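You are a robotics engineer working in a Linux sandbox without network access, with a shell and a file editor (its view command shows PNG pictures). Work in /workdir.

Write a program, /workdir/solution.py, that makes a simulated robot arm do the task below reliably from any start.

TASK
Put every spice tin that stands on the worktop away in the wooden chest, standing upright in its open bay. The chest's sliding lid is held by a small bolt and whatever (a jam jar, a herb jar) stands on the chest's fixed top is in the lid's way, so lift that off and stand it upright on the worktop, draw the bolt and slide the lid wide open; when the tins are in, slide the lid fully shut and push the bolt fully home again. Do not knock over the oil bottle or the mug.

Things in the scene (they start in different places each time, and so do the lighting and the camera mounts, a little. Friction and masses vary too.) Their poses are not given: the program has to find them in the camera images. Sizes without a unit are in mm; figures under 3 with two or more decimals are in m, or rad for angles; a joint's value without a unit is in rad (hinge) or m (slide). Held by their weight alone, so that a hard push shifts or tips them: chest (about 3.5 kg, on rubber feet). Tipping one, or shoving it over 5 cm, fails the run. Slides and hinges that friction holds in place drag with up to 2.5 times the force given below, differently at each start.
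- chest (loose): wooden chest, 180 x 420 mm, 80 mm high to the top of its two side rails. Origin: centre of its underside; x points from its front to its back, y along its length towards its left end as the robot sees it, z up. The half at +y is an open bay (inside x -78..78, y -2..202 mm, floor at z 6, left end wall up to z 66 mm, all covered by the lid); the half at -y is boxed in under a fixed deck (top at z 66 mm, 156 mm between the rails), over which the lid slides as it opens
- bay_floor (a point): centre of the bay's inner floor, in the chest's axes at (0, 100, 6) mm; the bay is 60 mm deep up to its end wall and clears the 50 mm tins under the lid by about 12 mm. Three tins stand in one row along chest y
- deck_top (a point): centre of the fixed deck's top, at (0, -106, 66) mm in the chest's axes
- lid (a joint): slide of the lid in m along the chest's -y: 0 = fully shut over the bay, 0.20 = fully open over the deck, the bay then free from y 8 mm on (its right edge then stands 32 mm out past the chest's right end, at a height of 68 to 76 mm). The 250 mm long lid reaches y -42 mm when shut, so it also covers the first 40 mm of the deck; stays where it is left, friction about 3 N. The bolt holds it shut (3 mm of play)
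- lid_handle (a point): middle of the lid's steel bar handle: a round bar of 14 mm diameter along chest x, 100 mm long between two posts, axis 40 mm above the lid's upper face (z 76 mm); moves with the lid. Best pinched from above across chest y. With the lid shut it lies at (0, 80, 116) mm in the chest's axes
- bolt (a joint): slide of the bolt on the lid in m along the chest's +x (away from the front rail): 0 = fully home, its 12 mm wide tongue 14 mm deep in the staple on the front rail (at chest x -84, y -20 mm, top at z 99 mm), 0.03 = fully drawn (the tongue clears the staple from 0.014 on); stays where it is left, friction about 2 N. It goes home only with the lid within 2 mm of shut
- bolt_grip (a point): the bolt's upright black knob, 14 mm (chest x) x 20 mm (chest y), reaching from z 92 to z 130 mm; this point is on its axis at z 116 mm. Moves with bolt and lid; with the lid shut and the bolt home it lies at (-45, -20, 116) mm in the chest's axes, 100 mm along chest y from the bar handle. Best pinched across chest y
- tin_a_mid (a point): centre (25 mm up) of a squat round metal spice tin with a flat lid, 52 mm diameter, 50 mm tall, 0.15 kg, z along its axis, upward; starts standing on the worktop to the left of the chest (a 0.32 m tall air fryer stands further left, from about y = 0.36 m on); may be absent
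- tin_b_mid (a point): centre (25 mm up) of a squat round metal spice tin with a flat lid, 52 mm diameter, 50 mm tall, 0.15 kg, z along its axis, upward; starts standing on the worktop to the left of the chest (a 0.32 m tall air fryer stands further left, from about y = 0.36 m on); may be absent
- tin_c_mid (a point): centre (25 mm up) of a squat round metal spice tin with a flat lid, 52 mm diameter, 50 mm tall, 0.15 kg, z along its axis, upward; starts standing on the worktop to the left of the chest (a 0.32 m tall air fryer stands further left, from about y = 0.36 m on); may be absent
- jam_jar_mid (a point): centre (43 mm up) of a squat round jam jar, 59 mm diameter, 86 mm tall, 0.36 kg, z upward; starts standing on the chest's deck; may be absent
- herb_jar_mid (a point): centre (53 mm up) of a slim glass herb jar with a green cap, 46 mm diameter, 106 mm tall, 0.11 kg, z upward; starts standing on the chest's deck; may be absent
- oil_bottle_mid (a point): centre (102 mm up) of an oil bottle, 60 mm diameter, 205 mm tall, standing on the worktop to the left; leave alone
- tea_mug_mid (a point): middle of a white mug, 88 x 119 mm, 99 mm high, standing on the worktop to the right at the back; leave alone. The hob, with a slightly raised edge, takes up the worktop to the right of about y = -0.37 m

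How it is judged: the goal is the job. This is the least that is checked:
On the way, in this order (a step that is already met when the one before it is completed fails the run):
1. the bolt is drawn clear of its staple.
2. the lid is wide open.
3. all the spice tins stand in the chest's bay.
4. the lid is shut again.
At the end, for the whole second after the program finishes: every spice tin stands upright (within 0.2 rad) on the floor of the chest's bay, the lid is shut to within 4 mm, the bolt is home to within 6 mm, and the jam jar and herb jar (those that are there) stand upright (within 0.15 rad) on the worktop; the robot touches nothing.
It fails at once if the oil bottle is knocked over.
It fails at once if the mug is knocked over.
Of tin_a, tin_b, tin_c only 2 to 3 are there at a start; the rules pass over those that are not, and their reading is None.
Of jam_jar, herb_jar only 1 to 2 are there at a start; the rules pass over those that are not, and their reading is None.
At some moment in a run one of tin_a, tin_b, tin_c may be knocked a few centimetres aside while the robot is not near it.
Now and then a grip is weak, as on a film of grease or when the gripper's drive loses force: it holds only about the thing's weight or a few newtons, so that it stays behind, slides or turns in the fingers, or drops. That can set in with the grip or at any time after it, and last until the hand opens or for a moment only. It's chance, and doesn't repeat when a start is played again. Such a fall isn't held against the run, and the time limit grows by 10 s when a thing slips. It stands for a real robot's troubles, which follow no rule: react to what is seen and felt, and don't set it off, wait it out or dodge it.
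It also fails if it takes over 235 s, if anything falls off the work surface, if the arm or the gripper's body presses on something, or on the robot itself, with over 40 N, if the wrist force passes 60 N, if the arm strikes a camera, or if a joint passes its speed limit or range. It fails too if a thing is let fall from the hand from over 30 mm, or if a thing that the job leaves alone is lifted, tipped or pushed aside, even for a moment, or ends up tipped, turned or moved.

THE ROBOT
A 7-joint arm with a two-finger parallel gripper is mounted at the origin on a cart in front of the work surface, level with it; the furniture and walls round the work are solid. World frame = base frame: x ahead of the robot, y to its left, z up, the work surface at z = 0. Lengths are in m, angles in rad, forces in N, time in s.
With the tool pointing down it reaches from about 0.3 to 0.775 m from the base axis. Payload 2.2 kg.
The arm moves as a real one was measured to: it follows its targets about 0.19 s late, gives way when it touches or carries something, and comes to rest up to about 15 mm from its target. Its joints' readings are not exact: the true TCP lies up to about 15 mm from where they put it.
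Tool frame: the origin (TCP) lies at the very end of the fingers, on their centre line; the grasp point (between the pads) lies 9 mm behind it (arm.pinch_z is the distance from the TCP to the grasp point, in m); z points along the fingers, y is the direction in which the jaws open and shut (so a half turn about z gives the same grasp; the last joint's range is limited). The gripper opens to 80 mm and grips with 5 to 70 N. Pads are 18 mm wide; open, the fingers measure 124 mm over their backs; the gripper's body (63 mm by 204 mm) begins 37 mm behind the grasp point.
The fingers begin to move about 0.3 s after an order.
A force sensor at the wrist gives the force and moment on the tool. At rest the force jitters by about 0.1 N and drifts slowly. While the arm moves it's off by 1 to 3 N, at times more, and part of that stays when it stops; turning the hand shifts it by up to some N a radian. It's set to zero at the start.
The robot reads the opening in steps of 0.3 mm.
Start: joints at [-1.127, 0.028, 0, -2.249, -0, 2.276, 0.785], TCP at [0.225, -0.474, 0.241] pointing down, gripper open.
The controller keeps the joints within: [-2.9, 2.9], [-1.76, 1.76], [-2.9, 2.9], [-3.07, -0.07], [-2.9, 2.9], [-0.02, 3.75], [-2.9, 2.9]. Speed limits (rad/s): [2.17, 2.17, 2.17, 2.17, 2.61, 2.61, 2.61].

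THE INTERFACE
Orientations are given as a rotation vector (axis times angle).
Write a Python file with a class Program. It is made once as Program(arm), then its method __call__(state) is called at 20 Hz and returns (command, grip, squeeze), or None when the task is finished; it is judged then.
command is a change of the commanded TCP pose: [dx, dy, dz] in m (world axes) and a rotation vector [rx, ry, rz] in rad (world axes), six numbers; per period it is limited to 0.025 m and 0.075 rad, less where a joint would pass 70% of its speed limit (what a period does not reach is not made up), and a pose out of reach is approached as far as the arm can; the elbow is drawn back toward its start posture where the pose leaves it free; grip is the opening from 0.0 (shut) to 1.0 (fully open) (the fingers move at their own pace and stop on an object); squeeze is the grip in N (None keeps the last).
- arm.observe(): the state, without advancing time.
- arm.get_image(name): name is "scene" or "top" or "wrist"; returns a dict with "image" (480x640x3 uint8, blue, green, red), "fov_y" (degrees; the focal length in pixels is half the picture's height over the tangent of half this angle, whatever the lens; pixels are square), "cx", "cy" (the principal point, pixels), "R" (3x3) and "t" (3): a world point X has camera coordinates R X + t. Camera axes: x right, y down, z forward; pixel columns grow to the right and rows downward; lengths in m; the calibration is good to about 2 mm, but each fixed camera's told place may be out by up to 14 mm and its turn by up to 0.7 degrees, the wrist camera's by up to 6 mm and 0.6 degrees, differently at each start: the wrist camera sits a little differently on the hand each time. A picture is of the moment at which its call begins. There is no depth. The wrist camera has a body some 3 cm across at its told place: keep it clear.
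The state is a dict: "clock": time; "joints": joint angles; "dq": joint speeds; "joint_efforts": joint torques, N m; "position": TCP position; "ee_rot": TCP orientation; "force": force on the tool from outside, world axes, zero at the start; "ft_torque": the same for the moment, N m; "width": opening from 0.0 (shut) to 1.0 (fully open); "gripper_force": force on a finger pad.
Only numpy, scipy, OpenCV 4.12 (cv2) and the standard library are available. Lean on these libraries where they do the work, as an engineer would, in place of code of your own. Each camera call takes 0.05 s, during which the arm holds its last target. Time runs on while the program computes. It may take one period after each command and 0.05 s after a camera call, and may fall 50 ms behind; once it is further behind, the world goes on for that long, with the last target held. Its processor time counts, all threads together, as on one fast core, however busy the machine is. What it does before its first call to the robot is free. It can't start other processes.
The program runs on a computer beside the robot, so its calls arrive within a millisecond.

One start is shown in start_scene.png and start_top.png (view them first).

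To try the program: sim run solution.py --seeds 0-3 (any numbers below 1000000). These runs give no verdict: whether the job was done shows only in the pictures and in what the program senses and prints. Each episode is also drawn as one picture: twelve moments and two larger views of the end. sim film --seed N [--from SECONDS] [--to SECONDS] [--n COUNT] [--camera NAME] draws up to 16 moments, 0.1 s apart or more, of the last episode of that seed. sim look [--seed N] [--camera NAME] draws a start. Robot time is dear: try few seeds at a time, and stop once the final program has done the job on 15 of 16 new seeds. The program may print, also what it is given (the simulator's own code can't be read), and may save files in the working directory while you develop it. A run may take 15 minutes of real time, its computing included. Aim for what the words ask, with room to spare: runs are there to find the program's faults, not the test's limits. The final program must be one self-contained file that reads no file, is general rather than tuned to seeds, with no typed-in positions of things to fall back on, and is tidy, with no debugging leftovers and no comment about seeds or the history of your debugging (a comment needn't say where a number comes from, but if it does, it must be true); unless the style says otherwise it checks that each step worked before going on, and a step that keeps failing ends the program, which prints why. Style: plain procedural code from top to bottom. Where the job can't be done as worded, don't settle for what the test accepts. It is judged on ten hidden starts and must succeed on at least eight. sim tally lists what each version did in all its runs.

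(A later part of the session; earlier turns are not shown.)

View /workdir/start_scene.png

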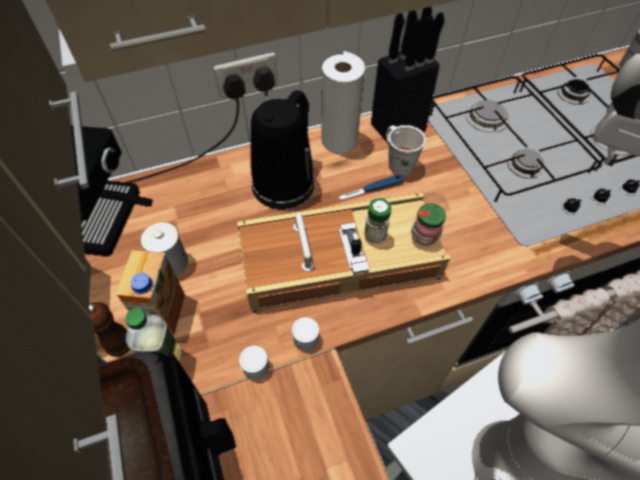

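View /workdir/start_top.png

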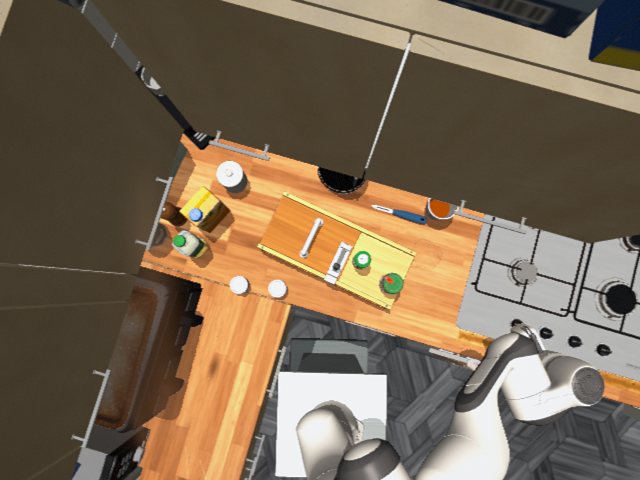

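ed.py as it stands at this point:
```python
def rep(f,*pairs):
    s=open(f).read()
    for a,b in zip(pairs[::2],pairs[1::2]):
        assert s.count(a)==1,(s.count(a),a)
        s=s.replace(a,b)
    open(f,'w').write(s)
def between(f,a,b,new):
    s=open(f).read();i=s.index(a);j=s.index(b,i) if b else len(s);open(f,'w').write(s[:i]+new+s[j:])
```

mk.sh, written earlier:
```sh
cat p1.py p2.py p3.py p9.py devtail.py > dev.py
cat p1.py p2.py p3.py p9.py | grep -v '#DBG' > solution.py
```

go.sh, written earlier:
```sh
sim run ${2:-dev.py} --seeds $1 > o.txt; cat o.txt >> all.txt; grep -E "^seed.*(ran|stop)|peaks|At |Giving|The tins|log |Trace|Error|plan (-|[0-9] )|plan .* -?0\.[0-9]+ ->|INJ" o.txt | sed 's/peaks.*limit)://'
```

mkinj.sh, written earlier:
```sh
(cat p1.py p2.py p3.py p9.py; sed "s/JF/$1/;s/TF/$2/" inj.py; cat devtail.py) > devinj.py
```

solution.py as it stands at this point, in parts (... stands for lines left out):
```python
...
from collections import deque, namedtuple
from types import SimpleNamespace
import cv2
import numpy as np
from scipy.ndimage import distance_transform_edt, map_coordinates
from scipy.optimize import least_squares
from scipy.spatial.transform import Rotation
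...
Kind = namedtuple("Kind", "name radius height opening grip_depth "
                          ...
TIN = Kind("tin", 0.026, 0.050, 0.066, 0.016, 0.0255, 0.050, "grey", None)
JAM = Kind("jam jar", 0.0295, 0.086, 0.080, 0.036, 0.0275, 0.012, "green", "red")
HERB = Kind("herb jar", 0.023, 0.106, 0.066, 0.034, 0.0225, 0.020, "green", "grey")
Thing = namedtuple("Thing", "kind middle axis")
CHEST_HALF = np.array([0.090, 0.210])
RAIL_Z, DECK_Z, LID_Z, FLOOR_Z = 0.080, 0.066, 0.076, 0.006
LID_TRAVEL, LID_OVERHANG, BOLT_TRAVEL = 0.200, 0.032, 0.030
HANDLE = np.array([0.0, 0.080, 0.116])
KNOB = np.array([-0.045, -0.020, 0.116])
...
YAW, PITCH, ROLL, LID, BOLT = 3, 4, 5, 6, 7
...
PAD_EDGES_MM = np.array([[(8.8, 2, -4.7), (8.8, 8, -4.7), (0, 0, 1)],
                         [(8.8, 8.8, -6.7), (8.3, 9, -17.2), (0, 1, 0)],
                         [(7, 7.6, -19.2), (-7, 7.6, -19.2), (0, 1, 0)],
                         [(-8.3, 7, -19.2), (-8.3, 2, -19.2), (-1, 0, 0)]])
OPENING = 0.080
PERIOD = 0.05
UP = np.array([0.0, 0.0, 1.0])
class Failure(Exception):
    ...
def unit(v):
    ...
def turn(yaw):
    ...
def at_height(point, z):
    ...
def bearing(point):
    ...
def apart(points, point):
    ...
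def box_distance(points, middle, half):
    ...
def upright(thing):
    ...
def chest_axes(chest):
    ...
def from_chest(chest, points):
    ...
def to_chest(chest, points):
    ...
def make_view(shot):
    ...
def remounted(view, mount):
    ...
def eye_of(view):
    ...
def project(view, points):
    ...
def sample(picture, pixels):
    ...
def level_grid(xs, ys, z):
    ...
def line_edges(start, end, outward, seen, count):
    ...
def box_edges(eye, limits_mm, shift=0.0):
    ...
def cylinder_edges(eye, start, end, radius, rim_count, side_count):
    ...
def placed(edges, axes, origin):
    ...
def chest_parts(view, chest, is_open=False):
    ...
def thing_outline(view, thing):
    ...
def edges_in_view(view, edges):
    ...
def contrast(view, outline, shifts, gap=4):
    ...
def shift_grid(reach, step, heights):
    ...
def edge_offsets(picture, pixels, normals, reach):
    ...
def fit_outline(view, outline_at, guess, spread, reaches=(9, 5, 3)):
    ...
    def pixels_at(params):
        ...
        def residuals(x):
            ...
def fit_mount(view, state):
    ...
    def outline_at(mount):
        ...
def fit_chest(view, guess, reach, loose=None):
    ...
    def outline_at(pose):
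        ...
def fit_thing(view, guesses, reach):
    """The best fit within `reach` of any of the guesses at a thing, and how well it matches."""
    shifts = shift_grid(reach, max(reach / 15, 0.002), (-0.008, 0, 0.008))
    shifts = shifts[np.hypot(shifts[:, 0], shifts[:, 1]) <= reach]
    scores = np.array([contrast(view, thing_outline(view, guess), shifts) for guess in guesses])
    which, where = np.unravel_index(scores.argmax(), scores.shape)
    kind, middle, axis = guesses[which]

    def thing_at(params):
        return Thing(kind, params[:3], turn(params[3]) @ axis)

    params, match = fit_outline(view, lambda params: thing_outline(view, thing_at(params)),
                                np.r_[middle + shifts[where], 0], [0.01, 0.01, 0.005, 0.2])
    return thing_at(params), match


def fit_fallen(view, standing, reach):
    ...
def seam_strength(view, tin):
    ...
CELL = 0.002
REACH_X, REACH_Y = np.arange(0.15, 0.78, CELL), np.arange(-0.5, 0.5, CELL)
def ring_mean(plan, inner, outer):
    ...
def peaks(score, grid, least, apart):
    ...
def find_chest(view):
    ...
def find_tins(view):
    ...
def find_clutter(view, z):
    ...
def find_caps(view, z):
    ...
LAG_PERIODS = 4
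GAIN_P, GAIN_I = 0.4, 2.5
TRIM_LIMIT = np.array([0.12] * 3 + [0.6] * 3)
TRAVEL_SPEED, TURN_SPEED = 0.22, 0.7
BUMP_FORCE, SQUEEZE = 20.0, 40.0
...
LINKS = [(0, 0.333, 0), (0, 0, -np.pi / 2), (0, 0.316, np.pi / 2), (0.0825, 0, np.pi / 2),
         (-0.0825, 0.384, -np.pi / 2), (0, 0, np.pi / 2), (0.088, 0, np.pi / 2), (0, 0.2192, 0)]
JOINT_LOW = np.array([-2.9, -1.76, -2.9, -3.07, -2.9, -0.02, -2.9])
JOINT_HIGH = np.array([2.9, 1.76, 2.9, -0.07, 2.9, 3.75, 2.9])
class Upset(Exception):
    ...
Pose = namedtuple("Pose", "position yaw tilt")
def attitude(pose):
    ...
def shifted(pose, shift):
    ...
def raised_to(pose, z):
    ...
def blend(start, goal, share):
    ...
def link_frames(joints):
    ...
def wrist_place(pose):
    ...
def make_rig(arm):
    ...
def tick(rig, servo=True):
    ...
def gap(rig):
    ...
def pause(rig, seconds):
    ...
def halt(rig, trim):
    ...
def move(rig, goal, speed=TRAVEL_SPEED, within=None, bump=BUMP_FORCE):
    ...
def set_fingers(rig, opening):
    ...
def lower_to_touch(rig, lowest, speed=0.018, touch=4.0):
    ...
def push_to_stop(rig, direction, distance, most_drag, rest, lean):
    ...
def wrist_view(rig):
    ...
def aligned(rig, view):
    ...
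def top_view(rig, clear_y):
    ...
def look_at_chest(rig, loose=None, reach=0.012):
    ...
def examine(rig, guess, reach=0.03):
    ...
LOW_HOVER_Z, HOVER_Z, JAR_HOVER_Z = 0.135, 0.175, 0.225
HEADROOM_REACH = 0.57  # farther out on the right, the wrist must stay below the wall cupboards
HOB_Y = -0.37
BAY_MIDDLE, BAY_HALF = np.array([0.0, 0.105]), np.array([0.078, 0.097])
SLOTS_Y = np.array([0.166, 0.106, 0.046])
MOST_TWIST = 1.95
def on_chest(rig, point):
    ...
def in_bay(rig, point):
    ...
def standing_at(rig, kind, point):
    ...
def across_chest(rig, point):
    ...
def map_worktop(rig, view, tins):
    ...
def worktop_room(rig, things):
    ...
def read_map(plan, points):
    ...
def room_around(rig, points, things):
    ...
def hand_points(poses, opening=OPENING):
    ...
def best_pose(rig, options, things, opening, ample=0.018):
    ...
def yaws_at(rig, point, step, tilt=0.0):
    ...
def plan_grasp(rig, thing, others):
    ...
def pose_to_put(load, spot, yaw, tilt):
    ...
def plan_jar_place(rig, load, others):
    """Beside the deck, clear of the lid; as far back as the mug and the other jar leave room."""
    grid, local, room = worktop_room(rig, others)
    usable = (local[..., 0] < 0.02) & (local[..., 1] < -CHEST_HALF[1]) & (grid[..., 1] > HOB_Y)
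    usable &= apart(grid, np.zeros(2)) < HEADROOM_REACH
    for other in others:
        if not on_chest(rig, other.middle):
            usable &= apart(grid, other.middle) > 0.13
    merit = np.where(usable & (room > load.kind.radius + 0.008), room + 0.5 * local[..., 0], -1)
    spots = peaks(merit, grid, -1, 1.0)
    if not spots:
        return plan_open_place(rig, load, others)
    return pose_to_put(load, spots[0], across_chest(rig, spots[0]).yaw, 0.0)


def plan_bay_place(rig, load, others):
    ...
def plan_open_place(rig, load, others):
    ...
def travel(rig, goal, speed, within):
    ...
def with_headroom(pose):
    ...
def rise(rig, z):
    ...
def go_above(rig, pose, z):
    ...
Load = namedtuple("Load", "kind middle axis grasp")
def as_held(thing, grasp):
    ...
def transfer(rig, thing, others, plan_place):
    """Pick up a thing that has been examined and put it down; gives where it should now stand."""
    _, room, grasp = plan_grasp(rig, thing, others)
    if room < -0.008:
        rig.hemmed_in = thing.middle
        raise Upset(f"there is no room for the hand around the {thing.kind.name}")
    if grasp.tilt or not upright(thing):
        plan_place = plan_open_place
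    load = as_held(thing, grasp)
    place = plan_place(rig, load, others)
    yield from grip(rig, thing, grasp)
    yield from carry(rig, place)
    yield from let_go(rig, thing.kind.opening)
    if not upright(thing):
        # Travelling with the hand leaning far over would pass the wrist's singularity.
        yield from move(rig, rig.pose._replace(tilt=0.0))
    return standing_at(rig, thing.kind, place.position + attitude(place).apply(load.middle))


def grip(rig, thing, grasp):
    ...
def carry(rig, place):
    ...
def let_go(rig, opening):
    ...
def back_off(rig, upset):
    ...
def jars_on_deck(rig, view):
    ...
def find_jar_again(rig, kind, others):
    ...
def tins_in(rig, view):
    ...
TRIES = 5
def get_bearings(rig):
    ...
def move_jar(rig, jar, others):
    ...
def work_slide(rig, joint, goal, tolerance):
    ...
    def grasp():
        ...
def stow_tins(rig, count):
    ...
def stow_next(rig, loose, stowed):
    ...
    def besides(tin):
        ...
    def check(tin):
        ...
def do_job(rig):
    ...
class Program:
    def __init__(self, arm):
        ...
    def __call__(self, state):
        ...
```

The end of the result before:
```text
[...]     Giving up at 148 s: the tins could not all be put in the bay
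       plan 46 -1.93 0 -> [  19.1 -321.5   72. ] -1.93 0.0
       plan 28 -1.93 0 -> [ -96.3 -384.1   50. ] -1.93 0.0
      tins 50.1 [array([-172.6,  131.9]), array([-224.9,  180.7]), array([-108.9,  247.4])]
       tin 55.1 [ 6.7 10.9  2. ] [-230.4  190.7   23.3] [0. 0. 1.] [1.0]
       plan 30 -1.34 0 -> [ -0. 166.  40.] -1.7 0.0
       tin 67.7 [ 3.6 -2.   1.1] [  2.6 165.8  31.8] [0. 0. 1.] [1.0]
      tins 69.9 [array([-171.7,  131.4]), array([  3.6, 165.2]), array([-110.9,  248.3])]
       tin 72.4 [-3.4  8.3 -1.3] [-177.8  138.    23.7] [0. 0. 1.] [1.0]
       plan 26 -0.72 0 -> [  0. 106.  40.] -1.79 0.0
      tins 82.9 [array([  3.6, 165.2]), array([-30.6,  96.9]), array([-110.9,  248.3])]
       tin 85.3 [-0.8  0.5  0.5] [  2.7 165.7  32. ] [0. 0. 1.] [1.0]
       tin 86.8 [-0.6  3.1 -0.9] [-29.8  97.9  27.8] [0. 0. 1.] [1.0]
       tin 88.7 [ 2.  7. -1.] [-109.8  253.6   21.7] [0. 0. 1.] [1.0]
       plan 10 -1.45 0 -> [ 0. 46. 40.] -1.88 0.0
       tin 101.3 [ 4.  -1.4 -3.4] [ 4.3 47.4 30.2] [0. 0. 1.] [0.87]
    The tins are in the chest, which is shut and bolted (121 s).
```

```bash
cd /workdir; python3 - <<'E'
from ed import *
rep('p1.py','''    shifts = shift_grid(reach, max(reach / 15, 0.002), (-0.008, 0, 0.008))
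''','''    # The outline of a lying jar tells its distance badly, so fallen things keep their height.
    heights, z_spread = ((-0.008, 0, 0.008), 0.005) if upright(guesses[0]) else ((0,), 0.0002)
    shifts = shift_grid(reach, max(reach / 15, 0.002), heights)
''','[0.01, 0.01, 0.005, 0.2]','[0.01, 0.01, z_spread, 0.2]')
rep('p3.py','''    return standing_at(rig, thing.kind, place.position + attitude(place).apply(load.middle))''','''    mark = load.middle + load.axis * (thing.kind.height - thing.kind.mark_height) / 2
    return standing_at(rig, thing.kind, place.position + attitude(place).apply(mark))''',
'''    merit = np.where(usable & (room > load.kind.radius + 0.008), room + 0.5 * local[..., 0], -1)
''','''    backwards = 0.5 if any(on_chest(rig, other.middle) for other in others) else 0.05
    merit = np.where(usable & (room > load.kind.radius + 0.01), room + backwards * local[..., 0], -1)
''','Beside the deck, clear of the lid; as far back as the mug and the other jar leave room.','A roomy place beside the deck, clear of the lid; the first of two jars goes to the back.')
E
sh mk.sh; sh mkinj.sh 0.75 "[]"; sed -i 's/^    yield from work_slide(rig, BOLT, BOLT_TRAVEL.*/    return/' devinj.py; sh go.sh 13,15 devinj.py; grep -E "jar [0-9]|plan" o.txt; awk 'length>100{print FILENAME":"FNR}' solution.py; sed -n '/moving the arm/,$p' solution.py | head -420
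```

```bash
cd /workdir; sed -n '/moving the arm/,$p' solution.py | tail -n +421
```

```text
seed 13: ran (83.63 s, 1.12 s of it while the program computed)
   {'wrist_N': 13.87, 'joint_speed': 0.51}
    INJ 9.3
    At 10 s the herb jar slipped out of the fingers; trying again.
       plan -2 0.13 0 -> [  19.4 -322.8   14.2] -1.73 0
    At 25 s the hand bumped into something; trying again.
       plan -2 0.13 0 -> [  19.4 -322.8   14.2] -1.73 0
    At 42 s the hand bumped into something; trying again.
       plan -2 0.13 0 -> [  19.4 -322.8   14.2] -1.73 0
    At 59 s the hand bumped into something; trying again.
       plan -2 0.13 0 -> [  19.4 -322.8   14.2] -1.73 0
    At 76 s the hand bumped into something; trying again.
    Giving up at 82 s: the herb jar could not be stood on the worktop
    log 771619
seed 15: ran (45.41 s, 0.51 s of it while the program computed)
   {'wrist_N': 4.49, 'joint_speed': 0.7}
    INJ 9.6
    At 10 s the jam jar slipped out of the fingers; trying again.
       plan -2 -0.37 0.3 -> [ -32.2 -322.2   49.2] -0.22 -1.11
    log 653386
       herb jar 4.1 [ 2.2 -2.   4.6] [-30.3 -78.6 123.6] [0. 0. 1.] [0.98]
       plan 34 -1.98 0 -> [ -60.4 -322.4   72. ] -1.98 0.0
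       herb jar 19.3 [-40.4 -17.  -29.8] [  66.3 -349.5   23.2] [1.  0.1 0. ] [0.14, 0.59]
       plan -2 0.13 0 -> [  19.4 -322.8   14.2] -1.73 0
       herb jar 36.1 [-40.4 -17.  -29.8] [  66.3 -349.4   23.2] [1.  0.1 0. ] [0.14, 0.57]
       plan -2 0.13 0 -> [  19.4 -322.8   14.2] -1.73 0
       herb jar 53.0 [-40.4 -17.  -29.8] [  66.3 -349.5   23.2] [1.  0.1 0. ] [0.14, 0.57]
       plan -2 0.13 0 -> [  19.4 -322.8   14.2] -1.73 0
       herb jar 69.8 [-40.4 -17.  -29.8] [  66.3 -349.4   23.2] [1.  0.1 0. ] [0.14, 0.56]
       plan -2 0.13 0 -> [  19.4 -322.8   14.2] -1.73 0
       jam jar 4.1 [-1.4 -2.8 -0.1] [ -18.9 -165.2  108.9] [0. 0. 1.] [0.94]
       plan 36 -1.97 0 -> [ -55.3 -325.6   50. ] -1.97 0.0
       jam jar 18.5 [-40.6   5.9 -13.6] [  14.  -341.8   29.4] [ 0.9 -0.4  0. ] [0.15, 0.67]
       plan -2 -0.37 0.3 -> [ -32.2 -322.2   49.2] -0.22 -1.11
       jam jar 44.1 [ 0.6 -6.1 -0.8] [ -31.9 -328.1   42.2] [0. 0. 1.] [0.92]
solution.py:783
solution.py:835
solution.py:1151
solution.py:1181
# ---------------------------------------------------------------- moving the arm

LAG_PERIODS = 4
GAIN_P, GAIN_I = 0.4, 2.5
TRIM_LIMIT = np.array([0.12] * 3 + [0.6] * 3)
TRAVEL_SPEED, TURN_SPEED = 0.22, 0.7
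BUMP_FORCE, SQUEEZE = 20.0, 40.0
# Modified Denavit-Hartenberg table of the arm, down to the TCP: length, offset, twist.
LINKS = [(0, 0.333, 0), (0, 0, -np.pi / 2), (0, 0.316, np.pi / 2), (0.0825, 0, np.pi / 2),
         (-0.0825, 0.384, -np.pi / 2), (0, 0, np.pi / 2), (0.088, 0, np.pi / 2), (0, 0.2192, 0)]
JOINT_LOW = np.array([-2.9, -1.76, -2.9, -3.07, -2.9, -0.02, -2.9])
JOINT_HIGH = np.array([2.9, 1.76, 2.9, -0.07, 2.9, 3.75, 2.9])


class Upset(Exception):
    """Something went wrong that another try may put right."""


# The jaws always open level; the hand leans by `tilt` towards the side that its camera is on.
Pose = namedtuple("Pose", "position yaw tilt")


def attitude(pose):
    return Rotation.from_euler("xyz", [np.pi, pose.tilt, pose.yaw])


def shifted(pose, shift):
    return pose._replace(position=pose.position + shift)


def raised_to(pose, z):
    return pose._replace(position=at_height(pose.position, z))


def blend(start, goal, share):
    return Pose(*(a + share * (b - a) for a, b in zip(start, goal)))


def link_frames(joints):
    frames = [np.eye(4)]
    for (length, offset, twist), angle in zip(LINKS, [*joints, -np.pi / 4]):
        c, s, ct, st = np.cos(angle), np.sin(angle), np.cos(twist), np.sin(twist)
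        frames.append(frames[-1] @ [[c, -s, 0, length], [s * ct, c * ct, -st, -offset * st],
                                    [s * st, c * st, ct, offset * ct], [0, 0, 0, 1]])
    return frames


def wrist_place(pose):
    """Where the wrist is in this pose with the elbow up; None if a joint comes near its limit."""
    wanted = np.c_[attitude(pose).as_matrix(), pose.position]
    swing = bearing(pose.position)
    fit = least_squares(lambda q: (link_frames(np.insert(q, 2, 0))[-1][:3] - wanted).ravel(),
                        [swing, 0.3, -2.4, 0, 2.7, np.pi / 4 + swing - pose.yaw],
                        method="lm", xtol=1e-4, max_nfev=120)
    joints = np.insert(fit.x, 2, 0)
    if fit.cost > 1e-6 or np.any((joints < JOINT_LOW + 0.14) | (joints > JOINT_HIGH - 0.14)):
        return None
    return link_frames(joints)[5][:3, 3]


def make_rig(arm):
    """All that the steps share: the last state, the wanted pose and what is known of the scene."""
    state = arm.observe()
    _, tilt, yaw = Rotation.from_rotvec(state["ee_rot"]).as_euler("xyz")
    pose = Pose(state["position"], yaw, tilt)
    return SimpleNamespace(arm=arm, state=state, pose=pose, sent=(pose.position, attitude(pose)),
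                           trail=deque([pose], LAG_PERIODS), trim=np.zeros(6), error=np.zeros(6),
                           opening=OPENING, load=None, from_tall=None, hemmed_in=np.zeros(3))


def tick(rig, servo=True):
    """One period towards the wanted pose.  The servo trims away the joints' friction and sag, and
    any part of a command that the controller has dropped."""
    if servo:
        due = rig.trail[0]
        rig.error = np.r_[due.position - rig.state["position"],
                          (attitude(due) * Rotation.from_rotvec(-rig.state["ee_rot"])).as_rotvec()]
        # Along a fast motion the error is mostly lag, which must not be trimmed.
        velocity = (rig.pose.position - due.position) / (LAG_PERIODS * PERIOD)
        lag = velocity * (velocity @ rig.error[:3]) / (velocity @ velocity + 0.04 ** 2)
        change = GAIN_I * PERIOD * (rig.error - np.r_[lag, 0, 0, 0])
        rig.trim = np.clip(rig.trim + change, -TRIM_LIMIT, TRIM_LIMIT)
    rig.trail.append(rig.pose)
    lead = rig.trim + GAIN_P * rig.error
    shift = rig.pose.position + lead[:3] - rig.sent[0]
    spin = (Rotation.from_rotvec(lead[3:]) * attitude(rig.pose) * rig.sent[1].inv()).as_rotvec()
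    shift /= max(1, np.linalg.norm(shift) / 0.024)
    spin /= max(1, np.linalg.norm(spin) / 0.072)
    rig.sent = rig.sent[0] + shift, Rotation.from_rotvec(spin) * rig.sent[1]
    yield np.r_[shift, spin], rig.opening / OPENING, SQUEEZE
    if rig.load and gap(rig) < 1.4 * rig.load.kind.radius:
        name, rig.load = rig.load.kind.name, None
        raise Upset(f"the {name} slipped out of the fingers")


def gap(rig):
    return rig.state["width"] * OPENING


def pause(rig, seconds):
    for _ in range(round(seconds / PERIOD)):
        yield from tick(rig, servo=False)


def halt(rig, trim):
    """Stop pressing: stay where the hand is, with the trim that it had before the contact."""
    rig.pose = rig.pose._replace(position=rig.state["position"])
    rig.trim, rig.error = trim, np.zeros(6)
    rig.trail.extend([rig.pose] * LAG_PERIODS)


def move(rig, goal, speed=TRAVEL_SPEED, within=None, bump=BUMP_FORCE):
    """A smooth straight move; with `within`, wait until the hand is that near its goal."""
    start, trim, force, pressed = rig.pose, rig.trim, rig.state["force"], 0
    length = np.linalg.norm(goal.position - start.position)
    swing = bearing(goal.position) - bearing(start.position)
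    twist = max(abs(goal.yaw - start.yaw), 0.85 * abs(goal.yaw - start.yaw - swing))
    angle = np.hypot(twist, 2.5 * (goal.tilt - start.tilt))
    count = int(max(length / speed, 3.6 * np.sqrt(length), angle / TURN_SPEED) / PERIOD) + 1
    for k in range(1, count + (30 if within else 1)):
        phase = min(k / count, 1)
        share = phase ** 3 * (10 - 15 * phase + 6 * phase ** 2)
        rig.pose = blend(start, goal, share)
        yield from tick(rig)
        over = min(np.linalg.norm(rig.state["force"] - f) for f in (force, 0)) > bump
        pressed = pressed + 1 if over else 0
        if pressed > 1:
            halt(rig, trim)
            raise Upset("the hand bumped into something")
        if k > count + 2 and np.linalg.norm(goal.position - rig.state["position"]) < within:
            break


def set_fingers(rig, opening):
    """Order an opening and wait until the fingers have reached it or have stopped on something."""
    rig.opening = opening
    gaps = []
    while len(gaps) < 40 and abs(gap(rig) - opening) > 0.001:
        yield from tick(rig, servo=False)
        gaps.append(gap(rig))
        if len(gaps) > 11 and abs(gaps[-1] - gaps[-4]) < 0.0004:
            break


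def lower_to_touch(rig, lowest, speed=0.018, touch=4.0):
    """Go down until the upward force has grown by `touch`."""
    forces, least, trim = deque([rig.state["force"][2]] * 3, 3), np.inf, rig.trim
    while rig.pose.position[2] > lowest:
        rig.pose = shifted(rig.pose, -speed * PERIOD * UP)
        yield from tick(rig)
        forces.append(rig.state["force"][2])
        least = min(least, np.median(forces))
        if np.median(forces) - least > touch:
            break
    halt(rig, np.r_[rig.trim[:2], trim[2], rig.trim[3:]])


def push_to_stop(rig, direction, distance, most_drag, rest, lean):
    """Drive what is held along its slide until the end stop is felt, yielding sideways.

    `rest` is the sensor's reading out of contact and `lean` a sideways force to keep up.
    Tells whether it came up against a stop.
    """
    start, trim, drags, speed, ordered = rig.state["position"], rig.trim, [0.0], 0.0, 0.0
    while ordered < distance + 0.025:
        speed = min(speed + 0.25 * PERIOD, 0.11, 0.016 + 1.8 * max(distance - 0.008 - ordered, 0))
        ordered += speed * PERIOD
        force = rig.state["force"] - rest + lean
        drag = -force @ direction
        sideways = force + drag * direction
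        give = 0.002 * unit(sideways) * max(np.linalg.norm(sideways) - 2, 0)
        rig.pose = shifted(rig.pose, (speed * direction + give) * PERIOD)
        left = distance - (rig.state["position"] - start) @ direction
        if 0.005 < left < distance - 0.002:
            drags.append(drag)
        usual = min(np.median(drags), most_drag) if len(drags) > 5 else most_drag
        stopped = drag > (usual + 4 if left < 0.005 else most_drag + 9)
        if stopped or left < -0.006:
            break
        yield from tick(rig)
    halt(rig, trim)
    return stopped


# ---------------------------------------------------------------- looking

def wrist_view(rig):
    yield from pause(rig, 0.1)
    return remounted(make_view(rig.arm.get_image("wrist")), rig.mount)


def aligned(rig, view):
    """A view of the top camera, shifted to agree with the wrist camera about the chest."""
    return remounted(view, np.r_[view.R @ (rig.chest_from_top - rig.chest)[:3], 0])


def top_view(rig, clear_y):
    """Look with the top camera, once the arm is out of the way above this chest y."""
    aside = from_chest(rig.chest, (-0.03, clear_y, 0))
    if apart(rig.pose.position, aside) > 0.05:
        yaw = np.clip(rig.pose.yaw, across_chest(rig, aside).yaw, rig.chest[YAW])
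        yield from go_above(rig, Pose(aside, yaw, 0.0), max(rig.pose.position[2], HOVER_Z))
    return aligned(rig, make_view(rig.arm.get_image("top")))


def look_at_chest(rig, loose=None, reach=0.012):
    for widen in (1, 2, 3):
        view = yield from wrist_view(rig)
        chest, match = fit_chest(view, rig.chest, min(reach * widen, 0.048), loose)
        if match > 0.35:
            chest[[PITCH, ROLL]] = 0
            chest[[LID, BOLT]] = np.clip(chest[[LID, BOLT]], 0, (LID_TRAVEL, BOLT_TRAVEL))
            rig.chest = chest
            return
    raise Failure("the wrist camera cannot make out the chest")


def examine(rig, guess, reach=0.03):
    """Measure a thing that should be standing below the hand, but may have fallen over."""
    view = yield from wrist_view(rig)
    fits = [fit_thing(view, [guess], reach)]
    if fits[0][1] < 0.8:
        fits.append(fit_fallen(view, guess, reach + 0.01))
    thing, match = max(fits, key=lambda fit: fit[1])
    if match < 0.45:
        raise Upset(f"the {guess.kind.name} is not to be seen where it should be")
    return thing


# ---------------------------------------------------------------- finding room

LOW_HOVER_Z, HOVER_Z, JAR_HOVER_Z = 0.135, 0.175, 0.225
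HEADROOM_REACH = 0.57  # farther out on the right, the wrist must stay below the wall cupboards
HOB_Y = -0.37
BAY_MIDDLE, BAY_HALF = np.array([0.0, 0.105]), np.array([0.078, 0.097])
SLOTS_Y = np.array([0.166, 0.106, 0.046])
MOST_TWIST = 1.95


def on_chest(rig, point):
    return box_distance(to_chest(rig.chest, point), 0, CHEST_HALF) < 0


def in_bay(rig, point):
    inside = box_distance(to_chest(rig.chest, point), BAY_MIDDLE, BAY_HALF) < -0.012
    return inside and rig.chest[LID] > LID_TRAVEL / 2


def standing_at(rig, kind, point):
    """A thing upright on whichever surface there is at this point."""
    local = to_chest(rig.chest, point)
    surface = 0.0
    if in_bay(rig, point):
        surface = FLOOR_Z
    elif on_chest(rig, point):
        surface = LID_Z if local[1] > -0.042 - rig.chest[LID] else DECK_Z
    return Thing(kind, from_chest(rig.chest, at_height(local, surface + kind.height / 2)), UP)


def across_chest(rig, point):
    """The jaws opening from the chest's front to its back, as nearly as the last joint allows."""
    least = bearing(point) - MOST_TWIST
    return Pose(point, max(rig.chest[YAW] - np.pi / 2, least), 0.0)


def map_worktop(rig, view, tins):
    """Note where the worktop is, and the distances from the hob and from tall things."""
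    grid = level_grid(REACH_X, REACH_Y, 0.0)
    at_tins = np.any([apart(grid, tin.middle) < TIN.radius + 0.018 for tin in tins], axis=0)
    wood = cv2.medianBlur((sample(view.wood, project(view, grid)) > 0.5).astype(np.uint8), 3) > 0
    rig.worktop = wood | at_tins
    tall = (find_clutter(view, 0.04)[0] | find_clutter(view, 0.12)[1]) & ~at_tins
    tall &= (grid[..., 1] > 0.29) | (to_chest(rig.chest, grid)[..., 0] > 0.17)
    rig.from_tall = (distance_transform_edt(~tall) - distance_transform_edt(tall)) * CELL
    rig.from_hob = distance_transform_edt(wood | (grid[..., 1] > HOB_Y + 0.02)) * CELL - CELL


def worktop_room(rig, things):
    """Points of the worktop, in world and chest axes, and the free distance around each."""
    grid = level_grid(REACH_X, REACH_Y, rig.chest[2] - RAIL_Z)
    local = to_chest(rig.chest, grid)
    room = [distance_transform_edt(rig.worktop) * CELL, apart(grid, np.zeros(2)) - 0.31,
            box_distance(local, (0, -LID_OVERHANG / 2), CHEST_HALF + (0, LID_OVERHANG / 2))]
    room += [apart(grid, thing.middle) - thing.kind.radius for thing in things]
    return grid, local, np.min(room, axis=0)


def read_map(plan, points):
    cells = [(points[..., 0] - REACH_X[0]) / CELL, (points[..., 1] - REACH_Y[0]) / CELL]
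    return map_coordinates(plan, cells, order=1, mode="nearest")


def room_around(rig, points, things):
    """The distance of each point from the nearest solid thing."""
    local, lid = to_chest(rig.chest, points), rig.chest[LID]
    walls = box_distance(local, 0, CHEST_HALF)
    if lid > LID_TRAVEL / 2:
        walls = np.maximum(walls, -box_distance(local, BAY_MIDDLE, BAY_HALF))
    solids = [(walls, RAIL_Z),
              (box_distance(local, (-0.084, -0.020), (0.008, 0.016)), 0.099),  # staple
              (box_distance(local, (0, HANDLE[1] - lid), (0.058, 0.008)), 0.123),
              (box_distance(local, (-0.015, KNOB[1] - lid), (0.060, 0.016)), 0.130),
              (read_map(rig.from_hob, points), 0.055), (read_map(rig.from_tall, points), 0.32)]
    solids += [(apart(points, middle) - kind.radius,
                to_chest(rig.chest, middle)[2] + kind.height / 2) for kind, middle, _ in things]
    z = local[..., 2]
    return np.min([z] + [np.maximum(beside, z - top) for beside, top in solids], axis=0)


def hand_points(poses, opening=OPENING):
    """Points on the fingers, the hand's body, the camera and the wrist, for each of the poses."""
    tips, backs = opening / 2 + np.array([0, 0.015]), opening / 2 + np.array([0.022])
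    parts = [level_grid((-0.009, 0.009), np.r_[tips, -tips], 0),
             level_grid((-0.011, 0.011), np.r_[backs, -backs], -0.03)]
    parts += [level_grid((-0.032, 0, 0.032), np.linspace(-0.102, 0.102, 18), z)
              for z in (-0.046, -0.11)]
    parts += [level_grid((0.063, 0.097), (-0.007, 0.027), z) for z in (-0.075, -0.109)]
    parts += [np.array([turn(angle) @ (0.05, 0, z) for angle in np.arange(0, 2 * np.pi, 0.5)])
              for z in (-0.13, -0.2, -0.28)]
    hand = np.vstack([part.reshape(-1, 3) for part in parts])
    return np.array([attitude(pose).apply(hand) + pose.position for pose in poses])


def best_pose(rig, options, things, opening, ample=0.018):
    """Of (pose, cost) options, the reachable one with most room less cost: (merit, room, pose)."""
    room = room_around(rig, hand_points([pose for pose, _ in options], opening), things).min(axis=1)
    merit = np.minimum(room, ample) + 5 * np.minimum(room - 0.003, 0) - [cost for _, cost in options]
    for k in np.argsort(-merit)[:150]:
        wrist = wrist_place(options[k][0])
        if wrist is not None and room_around(rig, wrist[None], things)[0] > 0.09:
            return merit[k], room[k], options[k][0]
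    return -np.inf, -np.inf, None


def yaws_at(rig, point, step, tilt=0.0):
    """Yaws to try, each with a small cost for turning to it.  Leaning eases the last joint."""
    twists = step * np.arange(round(-0.5 / step) if tilt > 0 else 0, round(3.6 / step))
    return zip(across_chest(rig, point).yaw + twists, 0.003 * abs(twists))


def plan_grasp(rig, thing, others):
    """The best grasp across the thing's axis.  The hand leans only if room is short, or to pick
    up a fallen thing in such a way that leaning the other way stands it up."""
    kind, middle, axis = thing
    if upright(thing):
        pinch = middle + (kind.height / 2 - kind.grip_depth + rig.arm.pinch_z) * UP
        tilts = (0, 0.2, 0.35, 0.5, 0.65, 0.8, -0.3, -0.55, -0.8) if kind is TIN else (0,)
        choices = [(yaw, tilt, cost + (0.015 + 0.008 * abs(tilt) if tilt else 0))
                   for tilt in tilts for yaw, cost in yaws_at(rig, middle, 0.08, tilt)]
    else:
        pinch = middle + (0.012 * UP if in_bay(rig, middle) else 0.006 * axis)
        choices = [(np.arctan2(axis[1], axis[0]) + half_turns * np.pi, lean * (-1) ** half_turns,
                    0.006 * (0.8 - lean) + 0.004 * (half_turns % 2) + (0 if lean else 0.012))
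                   for half_turns in (-1, 0, 1, 2) for lean in (0, 0.3, 0.55, 0.8)]
    # A slightly shallower grip lets the hand's body pass over the chest's rails.
    poses = [(Pose(pinch + higher * UP, yaw, tilt), cost + 0.6 * higher)
             for yaw, tilt, cost in choices for higher in (0, 0.005)]
    return best_pose(rig, [(shifted(pose, attitude(pose).apply(rig.arm.pinch_z * UP)), cost)
                           for pose, cost in poses], others, kind.opening)


def pose_to_put(load, spot, yaw, tilt):
    """The pose with this yaw and tilt in which the thing held just touches the spot."""
    pose = Pose(spot, yaw, tilt)
    middle, axis = attitude(pose).apply([load.middle, load.axis])
    height = abs(axis[2]) * load.kind.height / 2 + np.hypot(*axis[:2]) * load.kind.radius
    return shifted(pose, height * UP - middle)


def plan_jar_place(rig, load, others):
    """A roomy place beside the deck, clear of the lid; the first of two jars goes to the back."""
    grid, local, room = worktop_room(rig, others)
    usable = (local[..., 0] < 0.02) & (local[..., 1] < -CHEST_HALF[1]) & (grid[..., 1] > HOB_Y)
    usable &= apart(grid, np.zeros(2)) < HEADROOM_REACH
    for other in others:
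        if not on_chest(rig, other.middle):
            usable &= apart(grid, other.middle) > 0.13
    backwards = 0.5 if any(on_chest(rig, other.middle) for other in others) else 0.05
    merit = np.where(usable & (room > load.kind.radius + 0.01), room + backwards * local[..., 0], -1)
    spots = peaks(merit, grid, -1, 1.0)
    if not spots:
        return plan_open_place(rig, load, others)
    return pose_to_put(load, spots[0], across_chest(rig, spots[0]).yaw, 0.0)


def plan_bay_place(rig, load, others):
    """The next free place in the row, or one off the row if a dropped tin is in the way."""
    options = []
    for local in level_grid(np.arange(-4, 5) * 0.011, np.linspace(0.046, 0.166, 9), FLOOR_Z):
        for point, spot in zip(local, from_chest(rig.chest, local)):
            if all(apart(other.middle, spot) > 2 * TIN.radius + 0.003 for other in others):
                off_row = np.hypot(point[0], abs(point[1] - SLOTS_Y).min())
                options += [(pose_to_put(load, spot, yaw, 0.0),
                             0.3 * cost + 0.05 * off_row - 0.003 * point[1])
                            for yaw, cost in yaws_at(rig, spot, 0.3)]
    _, room, pose = best_pose(rig, options, others, TIN.opening, ample=0.003)
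    if room < 0:
        raise Failure("there is no room left in the bay")
    return pose


def plan_open_place(rig, load, others):
    """A roomy place on the worktop nearby, where the thing held is stood up if that can be done."""
    grid, local, room = worktop_room(rig, others)
    room = np.minimum(room, rig.from_tall - 0.07)
    usable = (room > load.kind.radius + 0.012) & (local[..., 0] < 0.03) & (grid[..., 1] < 0.28)
    merit = np.minimum(room, 0.08) - 0.1 * apart(grid, load.grasp.position)
    spots = peaks(np.where(usable, merit, -1), grid, -1, 0.04)[:3]
    # Let go short of upright by less than it takes to topple, a thing settles on its base.
    tilt = np.arctan2(-load.axis[0], -load.axis[2])
    slack = 0.55 * np.arctan2(2 * load.kind.radius, load.kind.height)
    if abs(tilt - load.grasp.tilt) < 1:
        tilts = [(load.grasp.tilt, 0)]
    else:
        tilts = [(tilt - np.sign(tilt) * share * slack, 0.004 * share) for share in (0, 0.5, 1)]
        tilts = [option for option in tilts if abs(option[0]) < 1.15] + [(load.grasp.tilt, 0.02)]
    options = [(pose_to_put(load, spot, yaw, tilt), turning + leaning + 0.002 * rank)
               for rank, spot in enumerate(spots) for tilt, leaning in tilts
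               for yaw, turning in yaws_at(rig, spot, 0.25, tilt)]
    # What has to stay lying for now is laid with its top to the right, where the hand can lean.
```

```text
    tops = [attitude(pose).apply(load.axis) for pose, _ in options]
    options = [(pose, cost + (0.03 * (1 + top[1]) if top[2] < 0.5 else 0))
               for (pose, cost), top in zip(options, tops)]
    _, room, pose = best_pose(rig, options, others, load.kind.opening) if options else (0, -1, None)
    if room < 0:
        raise Failure(f"there is no room for the {load.kind.name} on the worktop")
    return pose


def travel(rig, goal, speed, within):
    """A move above the chest.  If turning on the way would swing the hand towards tall things, it
    turns over the bay instead."""
    if rig.from_tall is not None:
        way = [blend(rig.pose, goal, share) for share in np.linspace(0, 1, 15)]
        room = read_map(rig.from_tall, hand_points(way)).min(axis=1)
        on_left = min(rig.pose.position[1], goal.position[1]) > -0.2
        if on_left and room.min() < min(room[0], room[-1], 0.025) - 0.004:
            clear = at_height(from_chest(rig.chest, (-0.04, 0.14, 0)), goal.position[2])
            yield from move(rig, rig.pose._replace(position=clear), speed)
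            yield from move(rig, goal._replace(position=clear))
    yield from move(rig, goal, speed, within)


def with_headroom(pose):
    """None if the hand may rise freely here, or else the nearest place where it may."""
    reach = np.hypot(*pose.position[:2])
    if pose.position[1] > 0 or reach < HEADROOM_REACH + 0.01:
        return None
    return pose._replace(position=at_height(pose.position * HEADROOM_REACH / reach, LOW_HOVER_Z))


def rise(rig, z):
    nearer = with_headroom(rig.pose)
    if nearer and z > LOW_HOVER_Z:
        yield from rise(rig, LOW_HOVER_Z)
        yield from move(rig, nearer)
    if rig.pose.position[2] < z - 0.003:
        yield from move(rig, raised_to(rig.pose, z))


def go_above(rig, pose, z):
    yield from rise(rig, z - 0.02)
    nearer = with_headroom(pose)
    if nearer and z > LOW_HOVER_Z:
        yield from travel(rig, raised_to(nearer, z), TRAVEL_SPEED, None)
        yield from move(rig, nearer)
        z = LOW_HOVER_Z
    yield from travel(rig, raised_to(pose, z), TRAVEL_SPEED, 0.006)


# ---------------------------------------------------------------- handling tins and jars

# A thing in the hand: its middle and axis in the tool's axes, and the pose it is picked up in.
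Load = namedtuple("Load", "kind middle axis grasp")


def as_held(thing, grasp):
    to_tool = attitude(grasp).inv()
    return Load(thing.kind, *to_tool.apply([thing.middle - grasp.position, thing.axis]), grasp)


def transfer(rig, thing, others, plan_place):
    """Pick up a thing that has been examined and put it down; gives where it should now stand."""
    _, room, grasp = plan_grasp(rig, thing, others)
    if room < -0.008:
        rig.hemmed_in = thing.middle
        raise Upset(f"there is no room for the hand around the {thing.kind.name}")
    if grasp.tilt or not upright(thing):
        plan_place = plan_open_place
    load = as_held(thing, grasp)
    place = plan_place(rig, load, others)
    yield from grip(rig, thing, grasp)
    yield from carry(rig, place)
    yield from let_go(rig, thing.kind.opening)
    if not upright(thing):
        # Travelling with the hand leaning far over would pass the wrist's singularity.
        yield from move(rig, rig.pose._replace(tilt=0.0))
    mark = load.middle + load.axis * (thing.kind.height - thing.kind.mark_height) / 2
    return standing_at(rig, thing.kind, place.position + attitude(place).apply(mark))


def grip(rig, thing, grasp):
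    """Come down on a thing, with a last look from close by, and close the fingers on it."""
    if np.hypot(grasp.yaw - rig.pose.yaw, grasp.tilt - rig.pose.tilt) > 0.2:
        yield from go_above(rig, grasp, rig.pose.position[2])
    yield from move(rig, shifted(grasp, (thing.kind.grip_depth + 0.02 if upright(thing) else 0.06)
                                 * UP), within=0.003, bump=10)
    seen, match = fit_thing((yield from wrist_view(rig)), [thing], 0.01)
    if match < 0.4:
        raise Upset(f"the {thing.kind.name} has moved")
    grasp = shifted(grasp, seen.middle - thing.middle)
    yield from move(rig, grasp, speed=0.04, within=0.0015, bump=10)
    yield from set_fingers(rig, 0.0)
    if abs(gap(rig) - 2 * thing.kind.radius) > 0.008:
        raise Upset(f"the fingers missed the {thing.kind.name}")
    rig.load = as_held(seen, grasp)


def carry(rig, place):
    """Carry what is held low over the rails and lower it until it is felt to stand."""
    kind = rig.load.kind
    if apart(place.position, rig.pose.position) > 0.01 or place.tilt != rig.pose.tilt:
        standing = attitude(rig.pose).apply(rig.load.axis)[2] > 0.5
        hanging = kind.height - kind.grip_depth if standing else kind.radius
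        z = max(rig.chest[2] + 0.02 + hanging, rig.pose.position[2] + 0.015)
        for command in move(rig, raised_to(rig.pose, z), speed=0.07):
            yield command
            if rig.state["gripper_force"] < SQUEEZE / 2:
                raise Upset(f"the grip on the {kind.name} went weak")
        yield from travel(rig, raised_to(place, z), 0.12,
                          0.003 if in_bay(rig, place.position) else 0.008)
    if rig.pose.position[2] > place.position[2] + 0.01:
        yield from move(rig, shifted(place, 0.01 * UP), speed=0.06, bump=10)
    yield from lower_to_touch(rig, place.position[2] - 0.015)


def let_go(rig, opening):
    rig.load = None
    yield from set_fingers(rig, opening)
    yield from move(rig, shifted(rig.pose, 0.03 * UP), speed=0.04)
    yield from rise(rig, HOVER_Z)


def back_off(rig, upset):
    """After a mishap: put back whatever is still held, and withdraw upwards."""
    print(f"At {rig.state['clock']:.0f} s {upset}; trying again.")
    try:
        if rig.load:
            yield from carry(rig, rig.load.grasp)
    except Upset:
        if rig.load:
            rig.load = None
            yield from lower_to_touch(rig, 0.01)
    yield from let_go(rig, min(gap(rig) + 0.014, OPENING))


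def jars_on_deck(rig, view):
    """The jars, the outer one first, so that the way off the deck is clear for each."""
    caps = find_caps(view, rig.chest[2] - RAIL_Z + DECK_Z + (JAM.height + HERB.height) / 2)
    jars = [standing_at(rig, HERB if labelled else JAM, cap)
            for cap, labelled in caps if on_chest(rig, cap)]
    return sorted(jars, key=lambda jar: to_chest(rig.chest, jar.middle)[1])


def find_jar_again(rig, kind, others):
    """After a mishap: the green cap nearest to it that is not another jar's."""
    lost_at = rig.pose.position
    yield from rise(rig, JAR_HOVER_Z)
    view = yield from top_view(rig, 0.17)
    caps = [cap for cap, _ in find_caps(view, DECK_Z + kind.height) if on_chest(rig, cap)]
    caps += [cap for cap, _ in find_caps(view, 0.06) if all(apart(cap, c) > 0.03 for c in caps)]
    caps = [cap for cap in caps if apart(cap, lost_at) < 0.3
            and all(apart(cap, other.middle) > 0.03 for other in others)]
    if not caps:
        raise Failure(f"the {kind.name} is lost from sight")
    return standing_at(rig, kind, min(caps, key=lambda cap: apart(cap, lost_at)))


def tins_in(rig, view):
    """The tins in a view from the top, leaving out the bolt, the hand and the far clutter."""
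    tops = [top for top in find_tins(view) if top[1] < 0.385 and np.hypot(*top[:2]) < 0.7]
    return [standing_at(rig, TIN, top) for top in tops if to_chest(rig.chest, top)[1] > 0]


# ---------------------------------------------------------------- the steps of the job

TRIES = 5


def get_bearings(rig):
    """Calibrate the wrist camera, find the chest, and map the worktop; gives the jars and tins."""
    rig.mount, match = fit_mount(make_view(rig.arm.get_image("wrist")), rig.state)
    if match < 0.5:
        raise Failure("the wrist camera cannot make out the finger pads")
    view = make_view(rig.arm.get_image("top"))
    rig.chest = rig.chest_from_top = find_chest(view)
    deck = from_chest(rig.chest, (-0.015, -0.13, DECK_Z))
    yield from go_above(rig, across_chest(rig, deck), JAR_HOVER_Z + 0.02)
    yield from look_at_chest(rig, reach=0.036)
    view = aligned(rig, view)
    jars, tins = jars_on_deck(rig, view), tins_in(rig, view)
    if not (1 <= len(jars) <= 2 and 2 <= len(tins) <= 3):
        raise Failure(f"{len(jars)} jars and {len(tins)} tins are seen, which cannot be right")
    map_worktop(rig, view, tins)
    return jars, tins


def move_jar(rig, jar, others):
    """Stand a jar on the worktop, clear of the lid; gives it as it is seen there."""
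    for _ in range(TRIES):
        try:
            rig.opening = jar.kind.opening
            yield from go_above(rig, across_chest(rig, jar.middle),
                                JAR_HOVER_Z if on_chest(rig, jar.middle) else rig.pose.position[2])
            jar = yield from examine(rig, jar)
            from_lid = box_distance(to_chest(rig.chest, jar.middle), 0,
                                    (0.078, CHEST_HALF[1] + LID_OVERHANG)) - jar.kind.radius
            if upright(jar) and from_lid > 0.005:
                return jar
            jar = yield from transfer(rig, jar, others, plan_jar_place)
        except Upset as upset:
            yield from back_off(rig, upset)
            jar = yield from find_jar_again(rig, jar.kind, others)
    raise Failure(f"the {jar.kind.name} could not be stood on the worktop")


def work_slide(rig, joint, goal, tolerance):
    """Move the lid or the bolt to one end of its travel and feel and see that it is there."""
    name, point, size, axis, most_drag = {LID: ("lid", HANDLE, 0.014, (0, -1, 0), 7.5),
                                          BOLT: ("bolt", KNOB, 0.020, (1, 0, 0), 5.0)}[joint]

    def grasp():
        slid = np.array([rig.chest[BOLT] if joint == BOLT else 0, -rig.chest[LID], 0])
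        return Pose(from_chest(rig.chest, point + slid) - rig.arm.pinch_z * UP, rig.chest[YAW], 0.0)

    rig.opening = opening = size + 0.03
    yield from go_above(rig, grasp(), HOVER_Z)
    yield from look_at_chest(rig, joint)
    for _ in range(TRIES):
        try:
            axes, way = chest_axes(rig.chest), goal - rig.chest[joint]
            yield from move(rig, shifted(grasp(), 0.036 * UP))
            yield from move(rig, grasp(), speed=0.04, within=0.0015, bump=10)
            rest = rig.state["force"]
            yield from set_fingers(rig, 0.0)
            if abs(gap(rig) - size) > 0.005:
                raise Upset(f"the fingers missed the {name}")
            start = rig.state["position"]
            rig.pose = rig.pose._replace(position=start)
            # The bolt finds its staple only while the lid is kept against its stop.
            lean = axes[:, 1] * (3.0 if joint == BOLT else 0.0)
            direction = axes @ axis * (1 if goal else -1)
            stopped = yield from push_to_stop(rig, direction, abs(way), most_drag, rest, lean)
            rig.chest[joint] += (rig.state["position"] - start) @ axes @ axis
        except Upset as upset:
            stopped = False
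            yield from back_off(rig, upset)
        yield from set_fingers(rig, opening)
        yield from move(rig, raised_to(rig.pose, HOVER_Z), within=0.006)
        yield from look_at_chest(rig, joint)
        short = abs(rig.chest[joint] - goal)
        if stopped and short < tolerance:
            return
        print(f"At {rig.state['clock']:.0f} s the {name} may not be at its stop "
              f"({short * 1000:.0f} mm off by eye); trying again.")
    raise Failure(f"the {name} will not go all the way")


def stow_tins(rig, count):
    """Put the tins in the bay, roomiest first, until all have been seen standing in it."""
    stowed = []
    for attempt in range(2 * count + TRIES):
        tins = tins_in(rig, (yield from top_view(rig, -0.13)))
        stowed = [s for s in stowed if any(apart(tin.middle, s.middle) <= 0.025 for tin in tins)]
        loose = [tin for tin in tins if all(apart(tin.middle, s.middle) > 0.025 for s in stowed)]
        if not loose:
            raise Failure("a tin is lost from sight")
        rig.opening = TIN.opening
        if attempt == 0:
            middle = from_chest(rig.chest, (*BAY_MIDDLE, 0))
            yield from go_above(rig, across_chest(rig, middle), HOVER_Z)
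            yield from look_at_chest(rig)
        try:
            yield from stow_next(rig, loose, stowed)
        except Upset as upset:
            if box_distance(to_chest(rig.chest, rig.pose.position), 0, CHEST_HALF) < 0.02:
                stowed.clear()
            yield from back_off(rig, upset)
        if len(stowed) == count:
            return
    raise Failure("the tins could not all be put in the bay")


def stow_next(rig, loose, stowed):
    """Check any unchecked tins in the bay, move one tin, and add those that stand well to `stowed`."""
    def besides(tin):
        return [other for other in loose + stowed if apart(other.middle, tin.middle) > 0.025]

    def check(tin):
        yield from go_above(rig, across_chest(rig, tin.middle), HOVER_Z)
        yield from look_at_chest(rig)
        seen = yield from examine(rig, tin, 0.015)
        if upright(seen):
            stowed.append(seen)
        return seen

    for tin in loose:
        if in_bay(rig, tin.middle):
            tin = yield from check(tin)
            if not upright(tin):
                yield from transfer(rig, tin, besides(tin), plan_open_place)
                return
    plans = [(*plan_grasp(rig, tin, besides(tin)), tin)
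             for tin in loose if not in_bay(rig, tin.middle)]
    if plans:
        # A tin found hemmed in waits until its neighbours have gone.
        plans = [plan for plan in plans if apart(plan[3].middle, rig.hemmed_in) > 0.025] or plans
        _, _, grasp, tin = max(plans, key=lambda plan: plan[0])
        if grasp is None:
            raise Failure("a tin is out of reach")
        yield from go_above(rig, grasp, max(LOW_HOVER_Z, grasp.position[2] + 0.08))
        seen = yield from examine(rig, tin)
        # What the top camera had wrong about this tin, it has wrong about its neighbours too.
        error = np.clip(seen.middle - tin.middle, -0.01, 0.01)
        others = [other if in_bay(rig, other.middle) else other._replace(middle=other.middle + error)
                  for other in besides(tin)]
        tin = yield from transfer(rig, seen, others, plan_bay_place)
        if in_bay(rig, tin.middle):
            yield from check(tin)


def do_job(rig):
    jars, tins = yield from get_bearings(rig)
    for k, jar in enumerate(jars):
        jars[k] = yield from move_jar(rig, jar, jars[:k] + jars[k + 1:])
    yield from work_slide(rig, BOLT, BOLT_TRAVEL, 0.008)
    yield from work_slide(rig, LID, LID_TRAVEL, 0.004)
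    yield from stow_tins(rig, len(tins))
    yield from work_slide(rig, LID, 0.0, 0.002)
    yield from work_slide(rig, BOLT, 0.0, 0.003)
    print(f"The tins are in the chest, which is shut and bolted ({rig.state['clock']:.0f} s).")


class Program:
    def __init__(self, arm):
        self.rig = make_rig(arm)
        self.steps = do_job(self.rig)

    def __call__(self, state):
        self.rig.state = state
        try:
            return next(self.steps, None)
        except (Failure, Upset) as reason:
            print(f"Giving up at {state['clock']:.0f} s: {reason}")
            return None
```

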